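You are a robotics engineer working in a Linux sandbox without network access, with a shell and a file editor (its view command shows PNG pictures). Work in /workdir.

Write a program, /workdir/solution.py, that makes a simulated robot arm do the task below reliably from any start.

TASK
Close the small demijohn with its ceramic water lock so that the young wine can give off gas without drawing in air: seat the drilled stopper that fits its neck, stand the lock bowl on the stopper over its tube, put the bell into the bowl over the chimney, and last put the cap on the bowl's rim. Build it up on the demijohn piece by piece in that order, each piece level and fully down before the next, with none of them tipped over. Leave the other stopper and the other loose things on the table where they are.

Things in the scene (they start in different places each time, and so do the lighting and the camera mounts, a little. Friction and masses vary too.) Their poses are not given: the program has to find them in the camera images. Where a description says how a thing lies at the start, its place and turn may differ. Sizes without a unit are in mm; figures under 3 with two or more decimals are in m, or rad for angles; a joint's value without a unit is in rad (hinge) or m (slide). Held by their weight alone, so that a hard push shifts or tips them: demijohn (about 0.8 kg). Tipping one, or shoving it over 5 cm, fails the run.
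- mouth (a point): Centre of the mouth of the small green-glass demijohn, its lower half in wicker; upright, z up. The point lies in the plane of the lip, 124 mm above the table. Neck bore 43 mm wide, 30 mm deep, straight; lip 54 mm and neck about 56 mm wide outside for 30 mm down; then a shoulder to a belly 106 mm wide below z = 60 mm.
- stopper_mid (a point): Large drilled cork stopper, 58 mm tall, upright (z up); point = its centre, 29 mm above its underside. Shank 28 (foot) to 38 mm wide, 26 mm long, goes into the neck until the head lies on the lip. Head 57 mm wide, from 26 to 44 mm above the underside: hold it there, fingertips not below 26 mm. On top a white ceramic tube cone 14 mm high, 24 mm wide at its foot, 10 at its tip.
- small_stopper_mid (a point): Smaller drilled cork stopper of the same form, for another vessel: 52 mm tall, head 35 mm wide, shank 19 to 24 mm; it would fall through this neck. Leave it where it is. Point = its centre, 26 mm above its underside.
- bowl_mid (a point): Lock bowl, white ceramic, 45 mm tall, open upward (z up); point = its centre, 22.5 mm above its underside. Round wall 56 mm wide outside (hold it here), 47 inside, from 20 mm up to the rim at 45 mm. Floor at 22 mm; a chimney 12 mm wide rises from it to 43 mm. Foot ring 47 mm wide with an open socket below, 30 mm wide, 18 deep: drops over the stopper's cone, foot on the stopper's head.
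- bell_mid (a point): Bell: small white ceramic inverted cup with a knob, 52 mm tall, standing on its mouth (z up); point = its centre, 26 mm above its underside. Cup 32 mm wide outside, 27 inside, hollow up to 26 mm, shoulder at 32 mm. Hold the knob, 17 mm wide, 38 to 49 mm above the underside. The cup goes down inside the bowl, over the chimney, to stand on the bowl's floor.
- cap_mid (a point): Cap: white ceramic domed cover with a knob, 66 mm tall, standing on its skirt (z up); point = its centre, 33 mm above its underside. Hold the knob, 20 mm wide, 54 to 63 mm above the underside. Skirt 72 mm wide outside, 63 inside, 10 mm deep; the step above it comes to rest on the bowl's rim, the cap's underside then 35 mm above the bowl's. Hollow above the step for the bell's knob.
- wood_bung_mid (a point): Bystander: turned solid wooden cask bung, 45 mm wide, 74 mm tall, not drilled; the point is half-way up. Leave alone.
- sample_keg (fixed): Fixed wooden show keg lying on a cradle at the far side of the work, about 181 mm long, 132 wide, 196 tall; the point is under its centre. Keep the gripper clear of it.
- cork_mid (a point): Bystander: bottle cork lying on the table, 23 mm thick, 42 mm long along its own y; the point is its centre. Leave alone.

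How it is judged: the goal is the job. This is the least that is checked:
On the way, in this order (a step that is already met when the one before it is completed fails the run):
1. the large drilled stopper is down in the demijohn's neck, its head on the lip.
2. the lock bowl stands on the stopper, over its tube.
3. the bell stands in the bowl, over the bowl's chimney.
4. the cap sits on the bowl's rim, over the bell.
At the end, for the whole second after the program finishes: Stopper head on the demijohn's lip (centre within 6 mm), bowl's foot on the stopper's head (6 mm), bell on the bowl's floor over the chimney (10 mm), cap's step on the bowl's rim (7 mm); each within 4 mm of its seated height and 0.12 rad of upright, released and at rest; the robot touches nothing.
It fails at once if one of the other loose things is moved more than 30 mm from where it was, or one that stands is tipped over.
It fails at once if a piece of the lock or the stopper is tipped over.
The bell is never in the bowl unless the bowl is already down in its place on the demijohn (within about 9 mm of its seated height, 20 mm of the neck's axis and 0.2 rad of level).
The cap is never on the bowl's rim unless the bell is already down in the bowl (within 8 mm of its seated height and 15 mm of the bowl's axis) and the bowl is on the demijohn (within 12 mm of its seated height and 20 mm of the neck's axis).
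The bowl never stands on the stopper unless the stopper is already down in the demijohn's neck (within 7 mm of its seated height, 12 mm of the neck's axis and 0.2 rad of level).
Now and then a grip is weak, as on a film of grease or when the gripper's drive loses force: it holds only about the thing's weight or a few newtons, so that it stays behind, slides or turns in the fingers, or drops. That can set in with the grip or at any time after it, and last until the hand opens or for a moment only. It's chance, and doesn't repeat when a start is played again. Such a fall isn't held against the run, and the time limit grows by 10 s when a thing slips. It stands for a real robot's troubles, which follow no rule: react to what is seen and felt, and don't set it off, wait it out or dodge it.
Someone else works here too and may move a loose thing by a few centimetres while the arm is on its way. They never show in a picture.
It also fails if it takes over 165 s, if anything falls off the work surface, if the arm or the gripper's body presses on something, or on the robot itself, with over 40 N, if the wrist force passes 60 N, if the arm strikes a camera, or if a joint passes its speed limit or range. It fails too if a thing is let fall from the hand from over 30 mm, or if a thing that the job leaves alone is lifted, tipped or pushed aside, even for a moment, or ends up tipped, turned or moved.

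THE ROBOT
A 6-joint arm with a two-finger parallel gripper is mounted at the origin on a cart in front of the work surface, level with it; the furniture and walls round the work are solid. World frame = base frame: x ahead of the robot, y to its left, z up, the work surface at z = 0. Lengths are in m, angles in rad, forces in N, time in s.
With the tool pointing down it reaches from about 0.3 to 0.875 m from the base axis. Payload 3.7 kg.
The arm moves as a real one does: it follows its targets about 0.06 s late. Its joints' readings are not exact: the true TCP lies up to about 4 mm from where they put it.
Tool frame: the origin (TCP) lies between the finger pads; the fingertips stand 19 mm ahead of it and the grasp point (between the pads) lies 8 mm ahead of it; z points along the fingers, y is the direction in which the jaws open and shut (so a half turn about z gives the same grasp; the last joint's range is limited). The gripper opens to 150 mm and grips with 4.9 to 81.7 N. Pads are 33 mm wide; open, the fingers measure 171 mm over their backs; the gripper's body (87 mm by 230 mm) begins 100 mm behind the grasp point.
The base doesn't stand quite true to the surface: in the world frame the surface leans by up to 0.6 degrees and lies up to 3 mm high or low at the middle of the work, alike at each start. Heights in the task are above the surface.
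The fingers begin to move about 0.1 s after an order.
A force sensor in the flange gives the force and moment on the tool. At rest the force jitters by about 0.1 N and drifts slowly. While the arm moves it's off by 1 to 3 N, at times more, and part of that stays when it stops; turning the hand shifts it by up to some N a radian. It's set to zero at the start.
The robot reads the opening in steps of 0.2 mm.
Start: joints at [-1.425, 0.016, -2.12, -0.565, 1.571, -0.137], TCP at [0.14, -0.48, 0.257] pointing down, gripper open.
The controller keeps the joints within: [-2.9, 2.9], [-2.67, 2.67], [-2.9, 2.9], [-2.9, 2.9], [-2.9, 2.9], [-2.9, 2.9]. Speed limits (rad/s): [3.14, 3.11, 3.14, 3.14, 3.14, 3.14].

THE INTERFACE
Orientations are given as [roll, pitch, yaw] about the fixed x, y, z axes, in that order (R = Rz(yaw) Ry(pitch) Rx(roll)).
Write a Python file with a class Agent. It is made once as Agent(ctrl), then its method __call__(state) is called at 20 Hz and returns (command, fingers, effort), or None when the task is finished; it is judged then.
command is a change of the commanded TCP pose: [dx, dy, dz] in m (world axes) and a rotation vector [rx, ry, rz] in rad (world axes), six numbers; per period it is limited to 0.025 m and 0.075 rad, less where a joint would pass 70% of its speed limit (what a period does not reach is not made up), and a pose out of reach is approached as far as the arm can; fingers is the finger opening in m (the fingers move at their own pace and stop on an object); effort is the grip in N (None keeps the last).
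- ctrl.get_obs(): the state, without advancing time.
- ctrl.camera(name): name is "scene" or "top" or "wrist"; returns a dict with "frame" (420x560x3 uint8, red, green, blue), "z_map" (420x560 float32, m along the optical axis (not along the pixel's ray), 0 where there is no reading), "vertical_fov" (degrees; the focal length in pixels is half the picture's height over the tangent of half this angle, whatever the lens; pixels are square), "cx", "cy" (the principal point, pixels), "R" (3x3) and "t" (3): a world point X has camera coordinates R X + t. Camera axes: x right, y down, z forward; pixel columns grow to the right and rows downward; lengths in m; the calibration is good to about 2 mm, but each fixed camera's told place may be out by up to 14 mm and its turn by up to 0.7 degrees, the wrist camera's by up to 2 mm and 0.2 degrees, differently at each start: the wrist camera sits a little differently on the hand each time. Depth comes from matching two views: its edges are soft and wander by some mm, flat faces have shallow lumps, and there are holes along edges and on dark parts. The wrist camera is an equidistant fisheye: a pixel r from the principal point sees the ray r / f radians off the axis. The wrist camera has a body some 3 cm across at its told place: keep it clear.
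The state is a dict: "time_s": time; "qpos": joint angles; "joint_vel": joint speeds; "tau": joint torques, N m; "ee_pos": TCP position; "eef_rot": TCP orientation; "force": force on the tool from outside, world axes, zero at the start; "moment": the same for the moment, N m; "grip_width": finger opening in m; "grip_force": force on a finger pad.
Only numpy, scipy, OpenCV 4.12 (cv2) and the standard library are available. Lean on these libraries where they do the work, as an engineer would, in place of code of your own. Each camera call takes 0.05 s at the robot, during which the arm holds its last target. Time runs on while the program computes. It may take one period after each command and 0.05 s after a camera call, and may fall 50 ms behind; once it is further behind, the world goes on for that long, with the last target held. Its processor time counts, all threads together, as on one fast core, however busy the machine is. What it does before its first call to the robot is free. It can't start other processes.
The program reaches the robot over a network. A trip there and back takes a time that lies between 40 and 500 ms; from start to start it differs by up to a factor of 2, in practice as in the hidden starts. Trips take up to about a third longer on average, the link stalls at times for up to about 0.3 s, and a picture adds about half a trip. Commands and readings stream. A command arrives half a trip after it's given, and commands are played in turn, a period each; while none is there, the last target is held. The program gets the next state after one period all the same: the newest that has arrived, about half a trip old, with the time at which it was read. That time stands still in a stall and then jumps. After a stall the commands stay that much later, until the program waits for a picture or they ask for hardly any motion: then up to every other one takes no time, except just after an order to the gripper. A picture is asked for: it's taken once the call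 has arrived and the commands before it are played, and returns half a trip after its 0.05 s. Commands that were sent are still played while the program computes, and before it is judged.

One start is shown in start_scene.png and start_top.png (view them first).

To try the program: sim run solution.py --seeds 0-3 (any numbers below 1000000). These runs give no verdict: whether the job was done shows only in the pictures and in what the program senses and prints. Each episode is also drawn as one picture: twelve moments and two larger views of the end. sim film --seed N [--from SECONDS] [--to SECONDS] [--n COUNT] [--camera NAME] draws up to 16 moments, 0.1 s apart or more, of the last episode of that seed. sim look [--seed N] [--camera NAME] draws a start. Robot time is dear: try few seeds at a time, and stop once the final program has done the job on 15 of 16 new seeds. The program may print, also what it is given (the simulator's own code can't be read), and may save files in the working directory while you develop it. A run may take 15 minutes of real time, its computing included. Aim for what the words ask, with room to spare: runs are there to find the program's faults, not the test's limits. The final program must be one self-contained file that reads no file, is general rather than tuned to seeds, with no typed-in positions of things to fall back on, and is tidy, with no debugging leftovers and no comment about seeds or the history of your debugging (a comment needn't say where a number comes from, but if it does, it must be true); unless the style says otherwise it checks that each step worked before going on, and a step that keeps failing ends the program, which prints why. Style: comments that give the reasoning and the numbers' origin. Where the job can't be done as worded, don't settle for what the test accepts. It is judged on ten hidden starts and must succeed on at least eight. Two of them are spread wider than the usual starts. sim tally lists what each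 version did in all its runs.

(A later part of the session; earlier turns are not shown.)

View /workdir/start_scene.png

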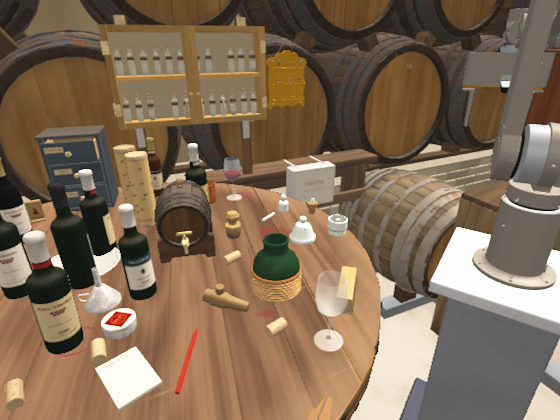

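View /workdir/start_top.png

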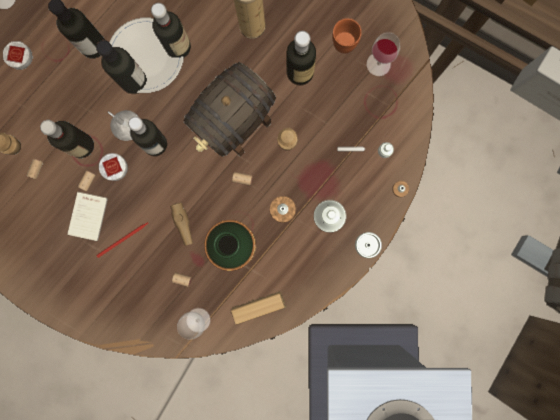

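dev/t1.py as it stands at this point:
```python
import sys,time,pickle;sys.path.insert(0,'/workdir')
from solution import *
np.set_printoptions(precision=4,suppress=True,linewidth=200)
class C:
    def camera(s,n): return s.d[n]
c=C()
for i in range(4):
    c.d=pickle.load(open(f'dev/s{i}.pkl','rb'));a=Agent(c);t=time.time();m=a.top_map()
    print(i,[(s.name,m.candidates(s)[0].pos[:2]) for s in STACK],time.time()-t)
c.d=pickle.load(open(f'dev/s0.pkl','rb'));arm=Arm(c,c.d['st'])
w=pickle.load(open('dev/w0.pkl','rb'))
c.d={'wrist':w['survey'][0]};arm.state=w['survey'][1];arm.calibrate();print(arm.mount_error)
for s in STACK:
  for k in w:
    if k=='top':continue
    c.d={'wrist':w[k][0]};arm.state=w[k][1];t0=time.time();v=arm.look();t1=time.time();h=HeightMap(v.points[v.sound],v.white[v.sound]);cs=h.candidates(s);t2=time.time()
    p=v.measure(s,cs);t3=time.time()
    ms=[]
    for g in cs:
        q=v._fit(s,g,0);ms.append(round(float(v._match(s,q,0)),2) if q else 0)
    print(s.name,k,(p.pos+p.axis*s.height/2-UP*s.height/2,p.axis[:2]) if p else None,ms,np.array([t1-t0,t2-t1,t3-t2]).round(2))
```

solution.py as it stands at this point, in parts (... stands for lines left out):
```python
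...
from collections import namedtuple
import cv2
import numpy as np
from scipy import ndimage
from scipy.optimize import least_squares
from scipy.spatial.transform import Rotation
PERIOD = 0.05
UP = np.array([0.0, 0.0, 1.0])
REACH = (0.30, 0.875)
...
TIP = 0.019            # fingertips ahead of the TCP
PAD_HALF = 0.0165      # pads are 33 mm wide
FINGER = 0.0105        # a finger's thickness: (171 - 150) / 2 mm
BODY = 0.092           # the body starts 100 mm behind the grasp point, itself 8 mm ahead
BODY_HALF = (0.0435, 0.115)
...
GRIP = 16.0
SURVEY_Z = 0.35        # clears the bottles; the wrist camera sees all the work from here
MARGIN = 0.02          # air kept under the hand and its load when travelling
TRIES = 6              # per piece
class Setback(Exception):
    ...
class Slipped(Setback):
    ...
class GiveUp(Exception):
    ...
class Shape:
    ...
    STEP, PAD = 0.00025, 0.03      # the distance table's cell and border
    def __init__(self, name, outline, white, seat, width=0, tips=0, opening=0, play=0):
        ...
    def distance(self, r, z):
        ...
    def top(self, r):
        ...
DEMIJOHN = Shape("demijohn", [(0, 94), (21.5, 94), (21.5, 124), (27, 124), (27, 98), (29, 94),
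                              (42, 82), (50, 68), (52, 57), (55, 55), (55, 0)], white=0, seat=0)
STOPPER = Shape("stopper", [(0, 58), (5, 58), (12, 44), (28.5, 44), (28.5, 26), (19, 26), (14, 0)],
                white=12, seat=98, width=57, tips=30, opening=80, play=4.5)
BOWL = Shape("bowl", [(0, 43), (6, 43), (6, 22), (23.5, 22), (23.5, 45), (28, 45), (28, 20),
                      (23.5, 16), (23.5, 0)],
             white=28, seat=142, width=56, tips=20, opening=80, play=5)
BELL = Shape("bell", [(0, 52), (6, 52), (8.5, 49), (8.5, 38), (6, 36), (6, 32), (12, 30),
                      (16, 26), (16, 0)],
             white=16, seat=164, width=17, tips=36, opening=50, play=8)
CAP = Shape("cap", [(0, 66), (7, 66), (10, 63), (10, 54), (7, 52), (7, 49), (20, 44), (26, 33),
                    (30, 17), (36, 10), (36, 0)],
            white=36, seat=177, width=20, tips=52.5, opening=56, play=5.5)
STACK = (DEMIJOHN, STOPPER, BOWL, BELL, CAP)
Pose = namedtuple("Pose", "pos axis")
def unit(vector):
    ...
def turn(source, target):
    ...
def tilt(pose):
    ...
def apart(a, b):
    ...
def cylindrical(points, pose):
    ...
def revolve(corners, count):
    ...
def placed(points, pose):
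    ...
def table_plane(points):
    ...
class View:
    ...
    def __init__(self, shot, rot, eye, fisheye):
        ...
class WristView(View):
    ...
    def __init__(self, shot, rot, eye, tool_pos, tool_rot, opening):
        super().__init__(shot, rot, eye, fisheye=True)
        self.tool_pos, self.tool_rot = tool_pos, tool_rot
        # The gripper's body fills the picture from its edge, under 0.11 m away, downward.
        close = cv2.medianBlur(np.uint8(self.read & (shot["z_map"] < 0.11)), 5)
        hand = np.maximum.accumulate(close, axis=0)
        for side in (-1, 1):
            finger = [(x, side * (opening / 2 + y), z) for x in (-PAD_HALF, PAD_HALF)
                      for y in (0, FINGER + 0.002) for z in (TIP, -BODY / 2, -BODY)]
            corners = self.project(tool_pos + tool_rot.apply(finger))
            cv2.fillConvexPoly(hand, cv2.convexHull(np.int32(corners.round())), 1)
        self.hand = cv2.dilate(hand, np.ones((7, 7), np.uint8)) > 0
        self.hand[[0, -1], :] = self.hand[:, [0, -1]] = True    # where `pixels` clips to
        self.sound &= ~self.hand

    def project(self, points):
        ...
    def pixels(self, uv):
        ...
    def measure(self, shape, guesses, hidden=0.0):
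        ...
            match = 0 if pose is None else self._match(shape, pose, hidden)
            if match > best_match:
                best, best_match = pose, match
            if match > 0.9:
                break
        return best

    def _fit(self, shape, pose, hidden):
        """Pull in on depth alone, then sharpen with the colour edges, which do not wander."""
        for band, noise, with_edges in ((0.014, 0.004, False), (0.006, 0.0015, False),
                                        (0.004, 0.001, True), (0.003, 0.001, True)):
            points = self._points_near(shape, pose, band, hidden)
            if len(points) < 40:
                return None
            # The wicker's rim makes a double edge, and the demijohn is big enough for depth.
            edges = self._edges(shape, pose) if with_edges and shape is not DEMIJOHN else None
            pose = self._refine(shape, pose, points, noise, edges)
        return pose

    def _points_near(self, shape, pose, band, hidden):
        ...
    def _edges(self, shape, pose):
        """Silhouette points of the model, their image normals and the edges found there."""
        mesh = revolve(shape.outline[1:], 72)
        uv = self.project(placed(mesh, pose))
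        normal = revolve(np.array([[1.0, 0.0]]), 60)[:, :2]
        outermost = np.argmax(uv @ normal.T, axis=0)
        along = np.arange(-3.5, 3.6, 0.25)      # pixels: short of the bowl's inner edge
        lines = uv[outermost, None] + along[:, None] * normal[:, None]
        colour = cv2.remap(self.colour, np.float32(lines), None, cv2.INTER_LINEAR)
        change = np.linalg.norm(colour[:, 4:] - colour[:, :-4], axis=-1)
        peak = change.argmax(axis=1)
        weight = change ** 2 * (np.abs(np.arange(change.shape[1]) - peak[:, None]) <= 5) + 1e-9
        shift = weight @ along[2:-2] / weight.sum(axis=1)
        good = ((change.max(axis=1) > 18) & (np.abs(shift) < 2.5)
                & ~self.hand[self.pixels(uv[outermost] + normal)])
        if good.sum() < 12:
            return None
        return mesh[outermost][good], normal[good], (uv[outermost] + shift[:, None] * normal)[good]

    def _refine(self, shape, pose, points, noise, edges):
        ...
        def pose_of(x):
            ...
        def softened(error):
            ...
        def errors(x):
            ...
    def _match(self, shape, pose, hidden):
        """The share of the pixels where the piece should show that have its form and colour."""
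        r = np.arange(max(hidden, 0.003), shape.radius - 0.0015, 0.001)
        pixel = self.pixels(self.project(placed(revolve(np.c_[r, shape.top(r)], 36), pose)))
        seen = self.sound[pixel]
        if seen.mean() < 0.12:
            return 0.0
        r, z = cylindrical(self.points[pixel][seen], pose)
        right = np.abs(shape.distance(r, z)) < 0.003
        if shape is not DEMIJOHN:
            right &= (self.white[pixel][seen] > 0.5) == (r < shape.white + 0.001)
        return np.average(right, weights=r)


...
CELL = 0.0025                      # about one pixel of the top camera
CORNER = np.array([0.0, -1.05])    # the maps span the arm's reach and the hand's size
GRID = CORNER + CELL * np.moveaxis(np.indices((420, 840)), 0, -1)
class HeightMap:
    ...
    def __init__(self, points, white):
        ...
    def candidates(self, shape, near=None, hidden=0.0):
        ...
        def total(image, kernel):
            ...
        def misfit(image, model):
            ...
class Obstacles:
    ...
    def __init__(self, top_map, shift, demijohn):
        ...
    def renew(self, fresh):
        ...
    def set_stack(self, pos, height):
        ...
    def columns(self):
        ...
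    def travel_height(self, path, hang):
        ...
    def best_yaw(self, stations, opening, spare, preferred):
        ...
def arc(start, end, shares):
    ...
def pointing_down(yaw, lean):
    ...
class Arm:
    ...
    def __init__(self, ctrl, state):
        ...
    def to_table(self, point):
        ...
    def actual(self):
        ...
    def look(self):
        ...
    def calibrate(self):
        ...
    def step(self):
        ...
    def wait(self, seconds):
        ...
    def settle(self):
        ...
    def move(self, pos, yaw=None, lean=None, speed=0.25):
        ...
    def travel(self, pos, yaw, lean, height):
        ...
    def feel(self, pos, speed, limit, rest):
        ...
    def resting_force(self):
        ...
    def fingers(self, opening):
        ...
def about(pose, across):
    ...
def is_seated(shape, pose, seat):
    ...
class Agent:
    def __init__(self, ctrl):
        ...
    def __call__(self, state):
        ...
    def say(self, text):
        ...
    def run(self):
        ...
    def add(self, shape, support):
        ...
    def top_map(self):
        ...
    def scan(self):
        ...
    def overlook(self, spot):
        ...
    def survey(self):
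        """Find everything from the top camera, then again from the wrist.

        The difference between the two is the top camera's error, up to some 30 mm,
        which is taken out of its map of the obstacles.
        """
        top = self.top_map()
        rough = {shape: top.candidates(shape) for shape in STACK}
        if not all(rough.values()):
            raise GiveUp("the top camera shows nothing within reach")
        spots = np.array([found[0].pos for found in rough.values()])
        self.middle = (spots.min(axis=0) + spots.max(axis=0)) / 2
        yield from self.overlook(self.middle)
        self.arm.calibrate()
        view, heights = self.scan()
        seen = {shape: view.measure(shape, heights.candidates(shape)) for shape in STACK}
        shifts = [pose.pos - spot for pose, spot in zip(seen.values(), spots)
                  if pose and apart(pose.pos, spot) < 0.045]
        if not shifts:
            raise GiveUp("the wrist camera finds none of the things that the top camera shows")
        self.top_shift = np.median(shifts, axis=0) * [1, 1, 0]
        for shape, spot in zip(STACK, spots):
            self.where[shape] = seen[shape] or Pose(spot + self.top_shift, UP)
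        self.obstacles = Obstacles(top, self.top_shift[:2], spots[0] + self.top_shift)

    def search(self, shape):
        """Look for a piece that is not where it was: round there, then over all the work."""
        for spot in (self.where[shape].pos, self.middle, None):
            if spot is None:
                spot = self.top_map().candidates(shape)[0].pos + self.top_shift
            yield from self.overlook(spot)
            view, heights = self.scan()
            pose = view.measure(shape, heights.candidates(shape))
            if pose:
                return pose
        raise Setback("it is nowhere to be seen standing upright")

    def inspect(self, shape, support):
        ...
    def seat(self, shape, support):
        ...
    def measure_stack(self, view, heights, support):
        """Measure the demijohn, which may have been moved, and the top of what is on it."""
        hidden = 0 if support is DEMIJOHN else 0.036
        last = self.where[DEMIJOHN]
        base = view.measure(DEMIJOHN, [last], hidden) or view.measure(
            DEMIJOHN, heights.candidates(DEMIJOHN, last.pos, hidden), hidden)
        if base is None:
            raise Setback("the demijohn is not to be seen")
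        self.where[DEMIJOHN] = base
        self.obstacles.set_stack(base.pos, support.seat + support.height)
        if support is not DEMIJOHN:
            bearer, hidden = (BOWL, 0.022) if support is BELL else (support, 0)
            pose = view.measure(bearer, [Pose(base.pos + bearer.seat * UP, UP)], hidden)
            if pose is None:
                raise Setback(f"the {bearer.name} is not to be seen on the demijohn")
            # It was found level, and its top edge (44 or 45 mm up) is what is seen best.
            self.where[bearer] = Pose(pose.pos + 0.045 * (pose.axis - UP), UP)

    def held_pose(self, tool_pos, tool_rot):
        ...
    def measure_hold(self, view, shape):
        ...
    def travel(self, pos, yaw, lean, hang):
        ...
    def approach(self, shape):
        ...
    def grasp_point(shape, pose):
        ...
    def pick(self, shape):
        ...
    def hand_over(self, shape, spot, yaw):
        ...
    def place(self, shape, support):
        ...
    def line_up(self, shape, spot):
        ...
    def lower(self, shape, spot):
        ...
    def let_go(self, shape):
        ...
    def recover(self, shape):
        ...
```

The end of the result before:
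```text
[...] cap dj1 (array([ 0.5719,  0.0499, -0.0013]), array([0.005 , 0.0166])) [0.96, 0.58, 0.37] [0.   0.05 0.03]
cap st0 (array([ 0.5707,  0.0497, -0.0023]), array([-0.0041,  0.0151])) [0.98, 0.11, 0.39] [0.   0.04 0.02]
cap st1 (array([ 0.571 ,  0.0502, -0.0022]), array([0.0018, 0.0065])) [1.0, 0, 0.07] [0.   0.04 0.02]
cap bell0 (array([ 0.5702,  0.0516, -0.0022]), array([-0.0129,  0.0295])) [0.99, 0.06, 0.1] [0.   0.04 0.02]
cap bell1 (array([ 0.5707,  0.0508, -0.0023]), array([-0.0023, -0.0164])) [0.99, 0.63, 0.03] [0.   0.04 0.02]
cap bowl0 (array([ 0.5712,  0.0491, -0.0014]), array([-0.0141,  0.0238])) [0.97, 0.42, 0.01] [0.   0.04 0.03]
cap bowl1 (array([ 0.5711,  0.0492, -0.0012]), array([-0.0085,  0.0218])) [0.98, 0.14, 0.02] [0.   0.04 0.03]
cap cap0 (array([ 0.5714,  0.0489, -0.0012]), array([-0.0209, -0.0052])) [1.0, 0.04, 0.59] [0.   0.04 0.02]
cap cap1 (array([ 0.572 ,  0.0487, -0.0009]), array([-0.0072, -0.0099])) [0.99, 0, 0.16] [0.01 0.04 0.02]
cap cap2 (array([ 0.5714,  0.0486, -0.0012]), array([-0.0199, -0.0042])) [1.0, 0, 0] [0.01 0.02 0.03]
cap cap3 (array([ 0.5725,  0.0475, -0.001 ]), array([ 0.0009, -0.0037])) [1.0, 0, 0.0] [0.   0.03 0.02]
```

```bash
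cd /workdir; python3 - <<'E'
s=open('solution.py').read()
s=s.replace("""        change = np.linalg.norm(colour[:, 4:]""","""        if shape is not STOPPER:
            # Shading on the ceramic makes edges of brightness; its silhouette is one of hue.
            colour -= 0.88 * colour.mean(axis=-1, keepdims=True)
        change = np.linalg.norm(colour[:, 4:]""")
s=s.replace("change.max(axis=1) > 18","change.max(axis=1) > 11").replace("None, 0.7\n","None, 0.82\n")
open('solution.py','w').write(s)
E
python3 dev/t1.py | grep -E "^(bowl|bell|cap)" | cut -c1-110
```

```text
bowl survey (array([ 0.4454,  0.2254, -0.0003]), array([0.0065, 0.002 ])) [0.98, 0.07, 0.22] [0.   0.06 0.02]
bowl dj0 (array([ 0.4465,  0.2255, -0.0022]), array([0.0161, 0.0013])) [1.0, 0.17, 0.58] [0.   0.05 0.02]
bowl dj1 (array([ 0.4467,  0.2249, -0.0024]), array([0.0241, 0.0086])) [0.99, 0.4, 0.45] [0.   0.05 0.02]
bowl st0 (array([ 0.4449,  0.2256, -0.002 ]), array([0.0112, 0.0175])) [0.99, 0.22, 0.37] [0.   0.04 0.02]
bowl st1 None [0.24, 0.39, 0] [0.   0.04 0.05]
bowl bell0 (array([ 0.4446,  0.226 , -0.0027]), array([0.0083, 0.0188])) [0.99, 0.46, 0.22] [0.   0.04 0.02]
bowl bell1 (array([ 0.4453,  0.2257, -0.0026]), array([0.0022, 0.0207])) [0.96, 0.38, 0.25] [0.   0.04 0.02]
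bowl bowl0 (array([ 0.4447,  0.2247, -0.0015]), array([ 0.0044, -0.0026])) [0.99, 0.03, 0.37] [0.   0.04 0.03]
bowl bowl1 (array([ 0.4456,  0.2246, -0.0015]), array([0.0107, 0.0057])) [1.0, 0.21, 0.4] [0.01 0.04 0.02]
bowl cap0 (array([ 0.4462,  0.2234, -0.0015]), array([ 0.0269, -0.0321])) [0.98, 0.49, 0.31] [0.   0.04 0.02]
bowl cap1 None [0.38, 0.27, 0.12] [0.01 0.03 0.07]
bowl cap2 None [0.41, 0.72, 0.09] [0.   0.02 0.08]
bowl cap3 None [0.49, 0, 0.0] [0.   0.03 0.04]
bell survey (array([ 0.5058,  0.3928, -0.0004]), array([0.0049, 0.0096])) [0.98, 0.14, 0.61] [0.   0.06 0.02]
bell dj0 (array([ 0.5067,  0.393 , -0.0023]), array([0.0064, 0.0045])) [1.0, 0.35, 0.29] [0.   0.06 0.01]
bell dj1 None [0, 0.21, 0] [0.   0.05 0.02]
bell st0 (array([ 0.5052,  0.3922, -0.0021]), array([ 0.0001, -0.013 ])) [1.0, 0.12, 0] [0.   0.04 0.01]
bell st1 (array([ 0.5058,  0.3928, -0.0021]), array([-0.0005,  0.0098])) [1.0, 0, 0.11] [0.   0.03 0.02]
bell bell0 (array([ 0.505 ,  0.3932, -0.0023]), array([0.0088, 0.0476])) [1.0, 0, 0] [0.01 0.04 0.02]
bell bell1 (array([ 0.5057,  0.3932, -0.0024]), array([-0.    ,  0.0019])) [1.0, 0.23, 0.42] [0.   0.04 0.02]
bell bowl0 (array([ 0.5051,  0.3918, -0.002 ]), array([ 0.0014, -0.001 ])) [1.0, 0.11, 0.0] [0.   0.04 0.02]
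bell bowl1 (array([ 0.5057,  0.3922, -0.0023]), array([ 0.0051, -0.0017])) [1.0, 0.32, 0] [0.   0.04 0.02]
bell cap0 (array([ 0.5066,  0.3907, -0.0008]), array([-0.0046,  0.0051])) [1.0, 0, 0.1] [0.   0.03 0.02]
bell cap1 (array([ 0.5069,  0.3909, -0.0009]), array([0.0037, 0.0099])) [1.0, 0, 0.09] [0.   0.04 0.01]
bell cap2 (array([ 0.5078,  0.3911, -0.0012]), array([ 0.0725, -0.0528])) [0.97, 0, 0] [0.01 0.03 0.02]
bell cap3 None [0, 0, 0] [0.   0.03 0.01]
cap survey (array([ 0.5711,  0.0498, -0.0009]), array([ 0.0006, -0.0224])) [0.98, 0.18, 0.09] [0.01 0.06 0.02]
cap dj0 (array([ 0.5719,  0.0505, -0.0021]), array([-0.0043,  0.0076])) [1.0, 0.24, 0.1] [0.   0.05 0.02]
cap dj1 (array([ 0.5723,  0.0503, -0.0019]), array([-0.0008,  0.0089])) [0.99, 0.54, 0.37] [0.   0.05 0.02]
cap st0 (array([ 0.5707,  0.05  , -0.0028]), array([-0.0018,  0.0087])) [0.99, 0.11, 0.43] [0.   0.04 0.02]
cap st1 (array([ 0.571 ,  0.0502, -0.0024]), array([0.0006, 0.0031])) [0.99, 0, 0.06] [0.   0.04 0.02]
cap bell0 (array([ 0.5702,  0.0512, -0.0024]), array([-0.0061,  0.0062])) [1.0, 0.08, 0.11] [0.   0.04 0.02]
cap bell1 (array([ 0.5708,  0.0508, -0.0024]), array([-0.0024, -0.0209])) [0.99, 0.6, 0.03] [0.   0.04 0.02]
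cap bowl0 (array([ 0.5708,  0.0497, -0.0023]), array([-0.0047,  0.0092])) [1.0, 0.47, 0.01] [0.   0.04 0.02]
cap bowl1 (array([ 0.571 ,  0.0499, -0.002 ]), array([-0.0024,  0.0081])) [0.99, 0.13, 0.02] [0.   0.04 0.02]
cap cap0 (array([ 0.5715,  0.0489, -0.0012]), array([-0.0199, -0.0053])) [1.0, 0.06, 0.64] [0.   0.04 0.02]
cap cap1 (array([ 0.5721,  0.0488, -0.0011]), array([-0.0098, -0.0068])) [1.0, 0, 0.15] [0.01 0.04 0.02]
cap cap2 (array([ 0.5717,  0.0487, -0.0014]), array([-0.022 , -0.0006])) [1.0, 0, 0] [0.   0.02 0.02]
cap cap3 (array([ 0.5725,  0.0475, -0.0011]), array([ 0.0003, -0.0016])) [1.0, 0, 0.0] [0.   0.03 0.02]
```

```bash
cd /workdir; mkdir -p dev/log; cat > dev/tail.py <<'E'

# ---- logging wrapper (development only)
import pickle, os, sys
np.set_printoptions(precision=1,suppress=True,linewidth=200)
_A=Agent; LOG={}
_m=WristView.measure
def _measure(v,shape,guesses,hidden=0.0):
    p=_m(v,shape,guesses,hidden); who=sys._getframe(1).f_code.co_name
    t=f"{LOG['a'].arm.state['time_s']:5.1f}  #{len(LOG['shots'])-1} {who} {shape.name} "
    if p: t+=f"{p.pos*1e3} ax{p.axis[:2]*100} m{v._match(shape,p,hidden):.2f} tool{v.tool_rot.inv().apply(p.pos-v.tool_pos)*1e3} w{LOG['a'].arm.state['grip_width']*1e3:.1f} gf{LOG['a'].arm.state['grip_force']:.1f}"
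    LOG['txt'].append(t); return p
WristView.measure=_measure
_f=Arm.feel
def _feel(a,pos,speed,limit,rest):
    r=yield from _f(a,pos,speed,limit,rest)
    LOG['txt'].append(f"{a.state['time_s']:5.1f}  feel v{speed} {r} left{(a.pos-pos)[2]*1e3:.1f} df{a.state['force'][2]-rest:.1f}"); return r
Arm.feel=_feel
_i=WristView.__init__
def _init(v,*a): LOG['shots'].append(a); _i(v,*a)
WristView.__init__=_init
class Agent(_A):
    def __init__(s,c): LOG.clear(); LOG.update(a=s,txt=[],shots=[],st=[]); super().__init__(c)
    def say(s,t): LOG['txt'].append('>>> '+t); super().say(t)
    def __call__(s,st):
        try: r=super().__call__(st)
        except Exception:
            import traceback; print(traceback.format_exc()); r=None
        LOG['st'].append(np.r_[st['time_s'],s.arm.pos,s.arm.actual(),st['force'],st['grip_width'],st['grip_force'],s.arm.yaw,st['qpos']])
        if not hasattr(s,'fn'): s.fn='dev/log/%03d'%len([f for f in os.listdir('dev/log') if f.endswith('txt')]); print(s.fn); s.n=-1
        if len(LOG['txt'])!=s.n: s.n=len(LOG['txt']); open(s.fn+'.txt','w').write('\n'.join(LOG['txt'])+'\n'); np.save(s.fn+'.npy',np.array(LOG['st']))
        if r is None: print('mount',s.arm.mount_error*1e3); pickle.dump(LOG['shots'],open(s.fn+'.pkl','wb'))
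        return r
E
cat > dev/go.sh <<'E'
cd /workdir; cat solution.py dev/tail.py > dev/dbg.py; sim run dev/dbg.py --seeds $1
E
sh dev/go.sh 0; cat dev/log/000.txt
```

```text
seed 0: stopped at 91.51 s: the program stopped with an error, or used up its computing time (91.51 s, 0.82 s of it while the program computed)
  peaks (forces smoothed over 0.04 s; joint_speed as a share of its limit): {'wrist_N': 8.57, 'joint_speed': 0.46}
  printed:
    Traceback (most recent call last):
      File "/workdir/dev/dbg.py", line 927, in __call__
        if r is None: print('mount',s.arm.mount_error*1e3); pickle.dump(LOG['shots'],open(s.fn+'.pkl','wb'))
                                                            ~~~~~~~~~~~^^^^^^^^^^^^^^^^^^^^^^^^^^^^^^^^^^^^^
    OSError: [Errno 27] File too large
    dev/log/000
     20.1 s: stopper seated
     36.0 s: bowl seated
     61.7 s: bell: it does not stay where it was seen
     76.3 s: bell seated
     90.9 s: cap seated
     91.5 s: the lock is complete
    mount [ 1.3 -1.   0. ]
seed 0 drawn, picture: /workdir/pics/film_6_0.png
1 run
  4.8  #1 survey demijohn [618.  259.9  -0.7] ax[-0.  0.] m0.98 tool[137.7  -4.3 343.8] w80.1 gf0.0
  4.8  #1 survey stopper [491.7 321.1  -0.3] ax[ 1.1 -1.6] m0.94 tool[  44.5 -109.1  342.2] w80.1 gf0.0
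  4.8  #1 survey bowl [445.7 225.4   0.2] ax[-1.7  0.1] m0.98 tool[-34.6 -38.3 342.7] w80.1 gf0.0
  4.8  #1 survey bell [505.5 392.5  -0.5] ax[-1.3  0.7] m0.99 tool[  84.5 -169.8  341.6] w80.1 gf0.0
  4.8  #1 survey cap [570.6  50.5  -0.6] ax[1.6 0.5] m0.98 tool[ 13.9 171.  346. ] w80.1 gf0.0
  7.1  #2 approach stopper [492.9 319.6  -2.1] ax[ 0.5 -0.1] m0.96 tool[  0.4   0.6 129.5] w80.1 gf0.0
  9.1  #3 approach stopper [493.1 319.3  -2.3] ax[ 0.3 -0.4] m0.96 tool[ 0.   1.1 88.6] w80.1 gf0.0
 10.6  feel v0.04 False left0.0 df0.5
 11.9  #4 measure_hold stopper [493.4 319.3   4.9] ax[-0.5 -0.3] m0.96 tool[ 0.2 -0.3 50. ] w56.4 gf11.5
 14.8  #5 measure_hold stopper [585.6 325.  143.4] ax[-0.5 -0.3] m0.96 tool[ 0.2 -0.3 50.1] w56.4 gf11.5
 14.8  #5 measure_stack demijohn [619.5 259.8  -1.8] ax[-0.  0.] m1.00 tool[ 73.4  -0.8 195.4] w56.4 gf11.5
 16.0  #6 measure_hold stopper [619.4 260.3 134.1] ax[-0.4 -0.3] m0.96 tool[ 0.3 -0.3 50. ] w56.4 gf11.5
 17.4  feel v0.035 False left0.0 df-0.4
 18.3  feel v0.007 True left2.4 df2.0
 18.5  #7 measure_hold stopper [619.4 259.4  95.9] ax[0.1 0.2] m0.95 tool[ 0.3 -0.1 48.8] w56.4 gf11.5
 20.1  #8 inspect stopper [619.4 259.9  96.2] ax[-0.3 -0.9] m0.96 tool[ 0.3 -1.2 95.9] w80.1 gf0.0
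>>> stopper seated
 23.5  #9 approach bowl [445.4 224.6  -2. ] ax[ 0.8 -0.1] m1.00 tool[ -1.3   0.9 116.9] w80.1 gf0.0
 25.3  #10 approach bowl [445.3 224.1  -2.4] ax[1.6 0.1] m1.00 tool[-1.4  1.  75.9] w80.1 gf0.0
 26.6  feel v0.04 False left0.0 df-0.1
 28.0  #11 measure_hold bowl [446.2 224.3   4.6] ax[-0.7  0.4] m1.00 tool[ 0.5 -0.1 39.9] w55.6 gf16.0
 31.0  #12 measure_hold bowl [547.7 267.2 174.6] ax[-0.5  0.7] m1.00 tool[ 0.5  0.  39.9] w55.6 gf16.0
 31.0  #12 measure_stack demijohn [619.  260.   -1.9] ax[ 0. -0.] m1.00 tool[ 71.5   0.1 216.6] w55.6 gf16.0
 31.0  #12 measure_stack stopper [618.3 259.9  96.3] ax[0.5 0.1] m0.96 tool[ 71.1   0.1 118.4] w55.6 gf16.0
 32.4  #13 measure_hold bowl [618.6 259.7 166.4] ax[-0.4  0.2] m1.00 tool[ 0.4 -0.1 40. ] w55.6 gf16.0
 33.4  feel v0.035 False left0.0 df0.4
 34.3  feel v0.007 True left2.3 df4.3
 34.5  #14 measure_hold bowl [618.9 260.1 139.7] ax[-0.4 -0.2] m1.00 tool[ 0.3 -0.2 39.9] w55.6 gf16.0
 36.0  #15 inspect bowl [617.6 260.4 140. ] ax[ 2.2 -0.6] m1.00 tool[ 0.1 -1.1 83.4] w80.1 gf0.0
>>> bowl seated
 38.9  #16 approach bell [505.8 393.   -2.5] ax[ 0.6 -0.1] m1.00 tool[ -0.2  -0.1 123.1] w49.9 gf0.0
 39.9  #17 approach bell 
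 39.9  #17 approach bell 
 42.8  #18 search bell [504.3 393.8  -0.7] ax[ 0.6 -1.5] m0.98 tool[ 48.3  -1.8 351.8] w49.9 gf0.0
 44.6  #19 approach bell [505.6 393.1  -2.6] ax[0.9 0.2] m1.00 tool[ -0.1   1.1 124.3] w49.9 gf0.0
 45.8  #20 approach bell 
 45.8  #20 approach bell 
 48.5  #21 search bell [504.1 394.   -0.6] ax[ 1.1 -2.3] m0.97 tool[ 48.5  -2.3 351.5] w49.9 gf0.0
 50.2  #22 approach bell [505.8 393.1  -2.6] ax[0.1 0.1] m1.00 tool[  0.1   1.  124.5] w49.9 gf0.0
 51.5  #23 approach bell 
 51.5  #23 approach bell [602.9 623.4  -8.7] ax[ 1.8 -7.6] m0.90 tool[ 109.8 -223.7   88.6] w49.9 gf0.0
 55.6  #24 approach bell 
 55.6  #24 approach bell 
 58.7  #25 search bell [506.5 251.2 -10. ] ax[-20.   6.] m0.95 tool[-169.1  189.3  360.6] w49.9 gf0.0
 61.7  #26 approach bell 
 61.7  #26 approach bell [505.2 391.4  -3.1] ax[-0.3  0.6] m1.00 tool[ 85.8 109.4 107. ] w49.9 gf0.0
>>> bell: it does not stay where it was seen
 64.6  #27 approach bell [505.  392.2  -2.6] ax[-0.5  1.4] m1.00 tool[  0.9  -0.5 121.9] w49.9 gf0.0
 65.6  #28 approach bell [505.1 392.4  -2.9] ax[0.2 0.5] m1.00 tool[-0.3 -1.2 83.2] w49.9 gf0.0
 66.9  feel v0.04 False left0.0 df0.1
 68.2  #29 measure_hold bell [505.5 392.    4.5] ax[-0.8  0.9] m1.00 tool[-0.5 -0.1 55.7] w16.3 gf16.0
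 71.0  #30 measure_hold bell [671.9 211.  204.2] ax[-0.9  0.6] m1.00 tool[-0.5 -0.  55.6] w16.3 gf16.0
 71.0  #30 measure_stack demijohn [619.5 257.9  -1.9] ax[-0.  0.] m0.87 tool[ 69.4  -0.9 261.9] w16.3 gf16.0
 71.0  #30 measure_stack bowl [617.9 259.9 140.5] ax[-0.  -0.4] m0.99 tool[ 72.2  -0.5 119.5] w16.3 gf16.0
 72.2  #31 measure_hold bell [618.8 259.4 197.8] ax[-1.1  0.6] m1.00 tool[-0.6  0.  55.6] w16.3 gf16.0
 73.5  feel v0.035 False left0.0 df-0.3
 74.3  feel v0.007 True left2.2 df2.2
 74.6  #32 measure_hold bell [618.4 259.3 161.6] ax[1.  4.3] m1.00 tool[-0.6 -0.5 55.5] w16.3 gf16.0
 76.3  #33 inspect bell [618.  259.5 162. ] ax[0.8 2.1] m1.00 tool[-0.8  0.5 90.3] w49.9 gf0.0
>>> bell seated
 79.4  #34 approach cap [572.   48.1  -1.3] ax[ 0.5 -1.1] m1.00 tool[ -2.5  -0.9 135.6] w56.0 gf0.0
 80.5  #35 approach cap [572.1  48.1  -1.5] ax[ 0.7 -1.1] m1.00 tool[ 0.6 -0.3 95.9] w56.0 gf0.0
 81.5  feel v0.04 False left0.0 df-0.0
 82.8  #36 measure_hold cap [572.2  48.    5.8] ax[-1.4  0.4] m1.00 tool[-0.2  0.2 71.8] w18.7 gf16.0
 85.4  #37 measure_hold cap [656.  194.1 233.4] ax[-0.9 -0.3] m1.00 tool[-0.3  0.2 71.7] w18.7 gf16.0
 85.4  #37 measure_stack demijohn [619.  258.   -1.5] ax[-0.  0.] m0.97 tool[ 73.2   0.1 306.8] w18.7 gf16.0
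 85.4  #37 measure_stack bowl [617.9 259.9 139.8] ax[-0.7 -0.6] m1.00 tool[ 75.6   0.  165.5] w18.7 gf16.0
 86.7  #38 measure_hold cap [618.  259.5 226.5] ax[-0.4 -0.1] m1.00 tool[-0.   0.2 71.8] w18.7 gf16.0
 88.4  feel v0.035 False left0.0 df0.1
 89.2  feel v0.007 True left2.9 df2.1
 89.4  #39 measure_hold cap [617.8 259.8 174.7] ax[ 0.7 -0.8] m1.00 tool[-0.1 -0.1 71.6] w18.7 gf16.0
 90.9  #40 inspect cap [617.6 260.  175. ] ax[ 1.3 -1.6] m1.00 tool[ -0.5   0.9 103.9] w56.0 gf0.0
>>> cap seated
>>> the lock is complete
```

```bash
cd /workdir; python3 - <<'E'
s=open('dev/tail.py').read()
s=s.replace("def _init(v,*a): LOG['shots'].append(a); _i(v,*a)","def _init(v,*a): pickle.dump(a,open(LOG['a'].fn+'_%d.pkl'%len(LOG['shots']),'wb')); LOG['shots'].append(0); _i(v,*a)")
s=s.replace("; pickle.dump(LOG['shots'],open(s.fn+'.pkl','wb'))","")
open('dev/tail.py','w').write(s)
E
rm dev/log/000.pkl; df -h . | tail -1; sim film --seed 0 --from 38.5 --to 40.1 --n 4 --camera wrist
```

View /workdir/pics/film_6_0.png

```text
/dev/vda        252G  1.9G   80G   3% /
picture: /workdir/pics/part_0_0.png
```

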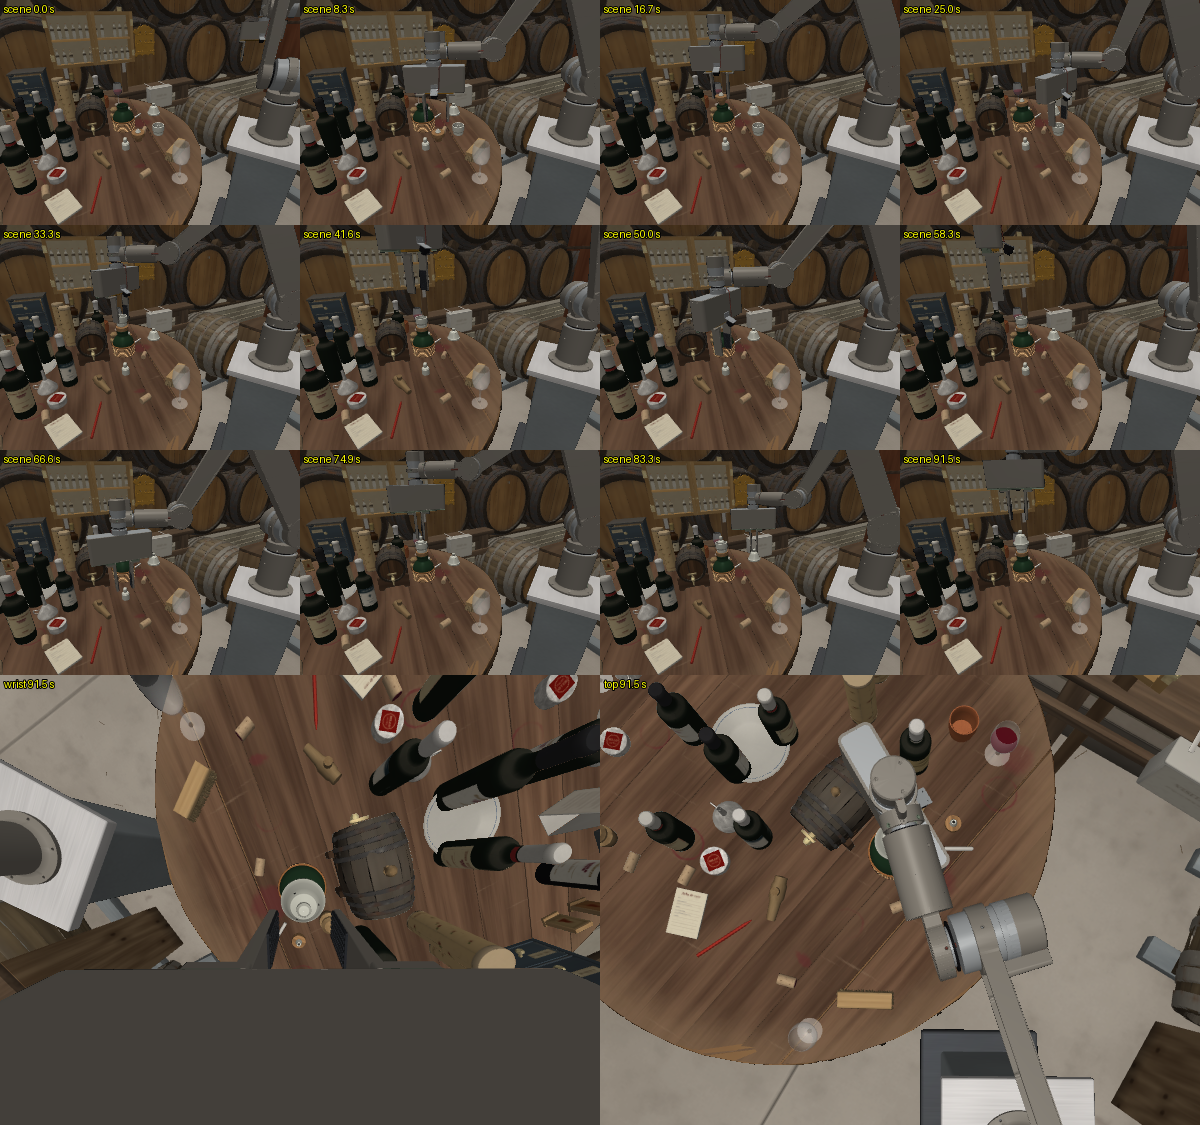

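```bash
cd /workdir; python3 - <<'E'
s=open('solution.py').read()
def rep(a,b):
    global s
    assert a in s,a
    s=s.replace(a,b)
rep("""        # The gripper's body fills the picture from its edge, under 0.11 m away, downward.
        close = cv2.medianBlur(np.uint8(self.read & (shot["z_map"] < 0.11)), 5)
""","""        # The gripper's body fills the picture from its edge downward.  That edge is under
        # 0.11 m away and over 0.2 rad below the optical axis.
        close = cv2.medianBlur(np.uint8(self.read & (shot["z_map"] < 0.11)), 5)
        close[:int(self.centre[1] + 0.2 * self.focal)] = 0
""")
rep("""    def _fit(self""","""    def find(self, shape, heights, near=None, hidden=0.0):
        \"\"\"The piece standing on the table, from this picture's height map, or None.\"\"\"
        for guess in heights.candidates(shape, near, hidden):
            pose = self.measure(shape, [guess], hidden)
            if pose and -0.006 < pose.pos[2] < 0.012 and tilt(pose) < 0.3:
                return pose
        return None

    def _fit(self""")
rep("""        pixel = self.pixels(self.project(placed(revolve(np.c_[r, shape.top(r)], 36), pose)))
        seen = self.sound[pixel]
        if seen.mean() < 0.12:
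            return 0.0
        r, z = cylindrical(self.points[pixel][seen], pose)
        right = np.abs(shape.distance(r, z)) < 0.003
        if shape is not DEMIJOHN:
            right &= (self.white[pixel][seen] > 0.5) == (r < shape.white + 0.001)
        return np.average(right, weights=r)
""","""        model = revolve(np.c_[r, shape.top(r)], 36)
        pixel = self.pixels(self.project(placed(model, pose)))
        r, z = cylindrical(self.points[pixel], pose)
        seen = self.sound[pixel] & (r >= hidden)
        if seen.mean() < 0.12:
            return 0.0
        # Any pale lump could pass for the bell's cup, so the very top has to be there too.
        summit = (model[:, 2] > shape.height - 0.001) & self.read[pixel] & ~self.hand[pixel]
        if summit.any() and np.median(z[summit]) < shape.height - 0.011:
            return 0.0
        right = np.abs(shape.distance(r, z)) < 0.003
        if shape is not DEMIJOHN:
            right &= (self.white[pixel] > 0.5) == (r < shape.white + 0.001)
        return np.average(right[seen], weights=np.hypot(*model[seen, :2].T))
""")
rep("view.measure(shape, heights.candidates(shape))","view.find(shape, heights)")
rep("""view.measure(DEMIJOHN, [last], hidden) or view.measure(
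            DEMIJOHN, heights.candidates(DEMIJOHN, last.pos, hidden), hidden)""","view.measure(DEMIJOHN, [last], hidden) or view.find(DEMIJOHN, heights, last.pos, hidden)")
rep("view.measure(shape, [pose]) or view.find(shape, heights)","view.measure(shape, [pose]) or view.find(shape, heights, pose.pos)")
open('solution.py','w').write(s)
E
python3 dev/t1.py | awk '{print $1,$2}' >/dev/null; python3 dev/t1.py | sed 's/(array.*)) //' | cut -d']' -f1 | paste - - - - ; sh dev/go.sh 1-4
```

```text
0 [('demijohn', array([0.6225, 0.26  	1 [('demijohn', array([0.3625, 0.24  	2 [('demijohn', array([0.51  , 0.1275	3 [('demijohn', array([0.615 , 0.2675
[ 0.0013 -0.001   0.    	demijohn survey [1.0, 1.0, 1.0	demijohn dj0 [1.0, 1.0, 1.0	demijohn dj1 [1.0, 1.0, 1.0
demijohn st0 [1.0, 1.0, 0.0	demijohn st1 [0.99, 0.99, 0.99	demijohn bell0 [1.0, 1.0, 1.0	demijohn bell1 [1.0, 1.0, 1.0
demijohn bowl0 None [0.0, 0, 0.0	demijohn bowl1 [1.0, 1.0, 1.0	demijohn cap0 [1.0, 0.99, 0.99	demijohn cap1 [1.0, 0.0, 1.0
demijohn cap2 None [0.0, 0.0, 0.0	demijohn cap3 None [0.0, 0, 0.0	stopper survey [0.94, 0.0, 0.0	stopper dj0 [0.97, 0.36, 0.08
stopper dj1 [0.95, 0.29, 0.14	stopper st0 [0.96, 0.0, 0.72	stopper st1 [0.96, 0.0, 0.28	stopper bell0 [0.97, 0.67, 0.0
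stopper bell1 [0.93, 0.0, 0.32	stopper bowl0 [0.97, 0.0, 0.66	stopper bowl1 [0.96, 0.0, 0.0	stopper cap0 [0.97, 0.3, 0.0
stopper cap1 [0.96, 0.19, 0.1	stopper cap2 [0.97, 0.09, 0.2	stopper cap3 None [0.2, 0, 0.0	bowl survey [0.98, 0.0, 0.0
bowl dj0 [0.98, 0.15, 0.0	bowl dj1 [0.98, 0.0, 0.0	bowl st0 [0.99, 0.0, 0.0	bowl st1 None [0.0, 0.0, 0
bowl bell0 [0.98, 0.0, 0.0	bowl bell1 [0.95, 0.0, 0.0	bowl bowl0 [0.99, 0.0, 0.0	bowl bowl1 [1.0, 0.0, 0.0
bowl cap0 [0.98, 0.0, 0.0	bowl cap1 None [0.0, 0.0, 0.0	bowl cap2 None [0.0, 0.66, 0.0	bowl cap3 None [0.0, 0, 0.0
bell survey [0.98, 0.0, 0.0	bell dj0 [1.0, 0.0, 0.0	bell dj1 None [0, 0.27, 0	bell st0 [1.0, 0.0, 0
bell st1 [1.0, 0, 0.17	bell bell0 [1.0, 0, 0	bell bell1 [1.0, 0.28, 0.0	bell bowl0 [1.0, 0.0, 0.0
bell bowl1 [1.0, 0.0, 0	bell cap0 [1.0, 0, 0.0	bell cap1 [1.0, 0, 0.0	bell cap2 [0.98, 0, 0
bell cap3 None [0, 0, 0	cap survey [0.98, 0.0, 0.0	cap dj0 [1.0, 0.0, 0.1	cap dj1 [0.99, 0.56, 0.0
cap st0 [0.99, 0.1, 0.0	cap st1 [1.0, 0, 0.0	cap bell0 [1.0, 0.0, 0.0	cap bell1 [0.99, 0.63, 0.0
cap bowl0 [1.0, 0.0, 0.0	cap bowl1 [0.99, 0.0, 0.0	cap cap0 [1.0, 0.0, 0.0	cap cap1 [1.0, 0, 0.0
cap cap2 [1.0, 0, 0	cap cap3 [1.0, 0, 0.0		
seed 1: ran (65.1 s, 0.56 s of it while the program computed)
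  peaks (forces smoothed over 0.04 s; joint_speed as a share of its limit): {'wrist_N': 11.6, 'joint_speed': 0.45}
  printed:
    dev/log/004
     19.1 s: stopper seated
     33.8 s: bowl seated
     49.0 s: bell seated
     63.1 s: cap seated
     63.7 s: the lock is complete
    mount [1.5 0.7 0. ]
seed 2: ran (66.38 s, 0.66 s of it while the program computed)
  peaks (forces smoothed over 0.04 s; joint_speed as a share of its limit): {'wrist_N': 7.91, 'joint_speed': 0.38}; upsets: ['stopper was moved 19 mm at 6.3 s']
  printed:
    dev/log/002
     20.2 s: stopper seated
     36.1 s: bowl seated
     50.1 s: bell seated
     64.5 s: cap seated
     65.0 s: the lock is complete
    mount [ 2.3 -0.8  0. ]
seed 3: ran (91.27 s, 1.66 s of it while the program computed)
  peaks (forces smoothed over 0.04 s; joint_speed as a share of its limit): {'wrist_N': 20.0, 'joint_speed': 0.29}; upsets: ['stopper was moved 25 mm at 6.0 s']
  printed:
    dev/log/001
     16.4 s: stopper: it is not to be seen in the fingers
     31.2 s: stopper: it is not to be seen in the fingers
     46.0 s: stopper: it is not to be seen in the fingers
     57.0 s: stopper: it slid or turned in the fingers
     68.5 s: stopper: it is not to be seen in the fingers
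     83.3 s: stopper: it is not to be seen in the fingers
     89.9 s: giving up: the stopper is not seated after 6 tries
    mount [ 0.5 -0.7  0. ]
seed 4: ran (62.45 s, 0.81 s of it while the program computed)
  peaks (forces smoothed over 0.04 s; joint_speed as a share of its limit): {'wrist_N': 7.36, 'joint_speed': 0.42}
  printed:
    dev/log/003
     18.3 s: stopper seated
     31.9 s: bowl seated
     46.4 s: bell seated
     60.5 s: cap seated
     61.1 s: the lock is complete
    mount [ 0.1 -0.4  0. ]
seed 1 drawn, picture: /workdir/pics/film_10_1.png
seed 2 drawn, picture: /workdir/pics/film_10_2.png
seed 3 drawn, picture: /workdir/pics/film_10_3.png
seed 4 drawn, picture: /workdir/pics/film_10_4.png
4 run
```

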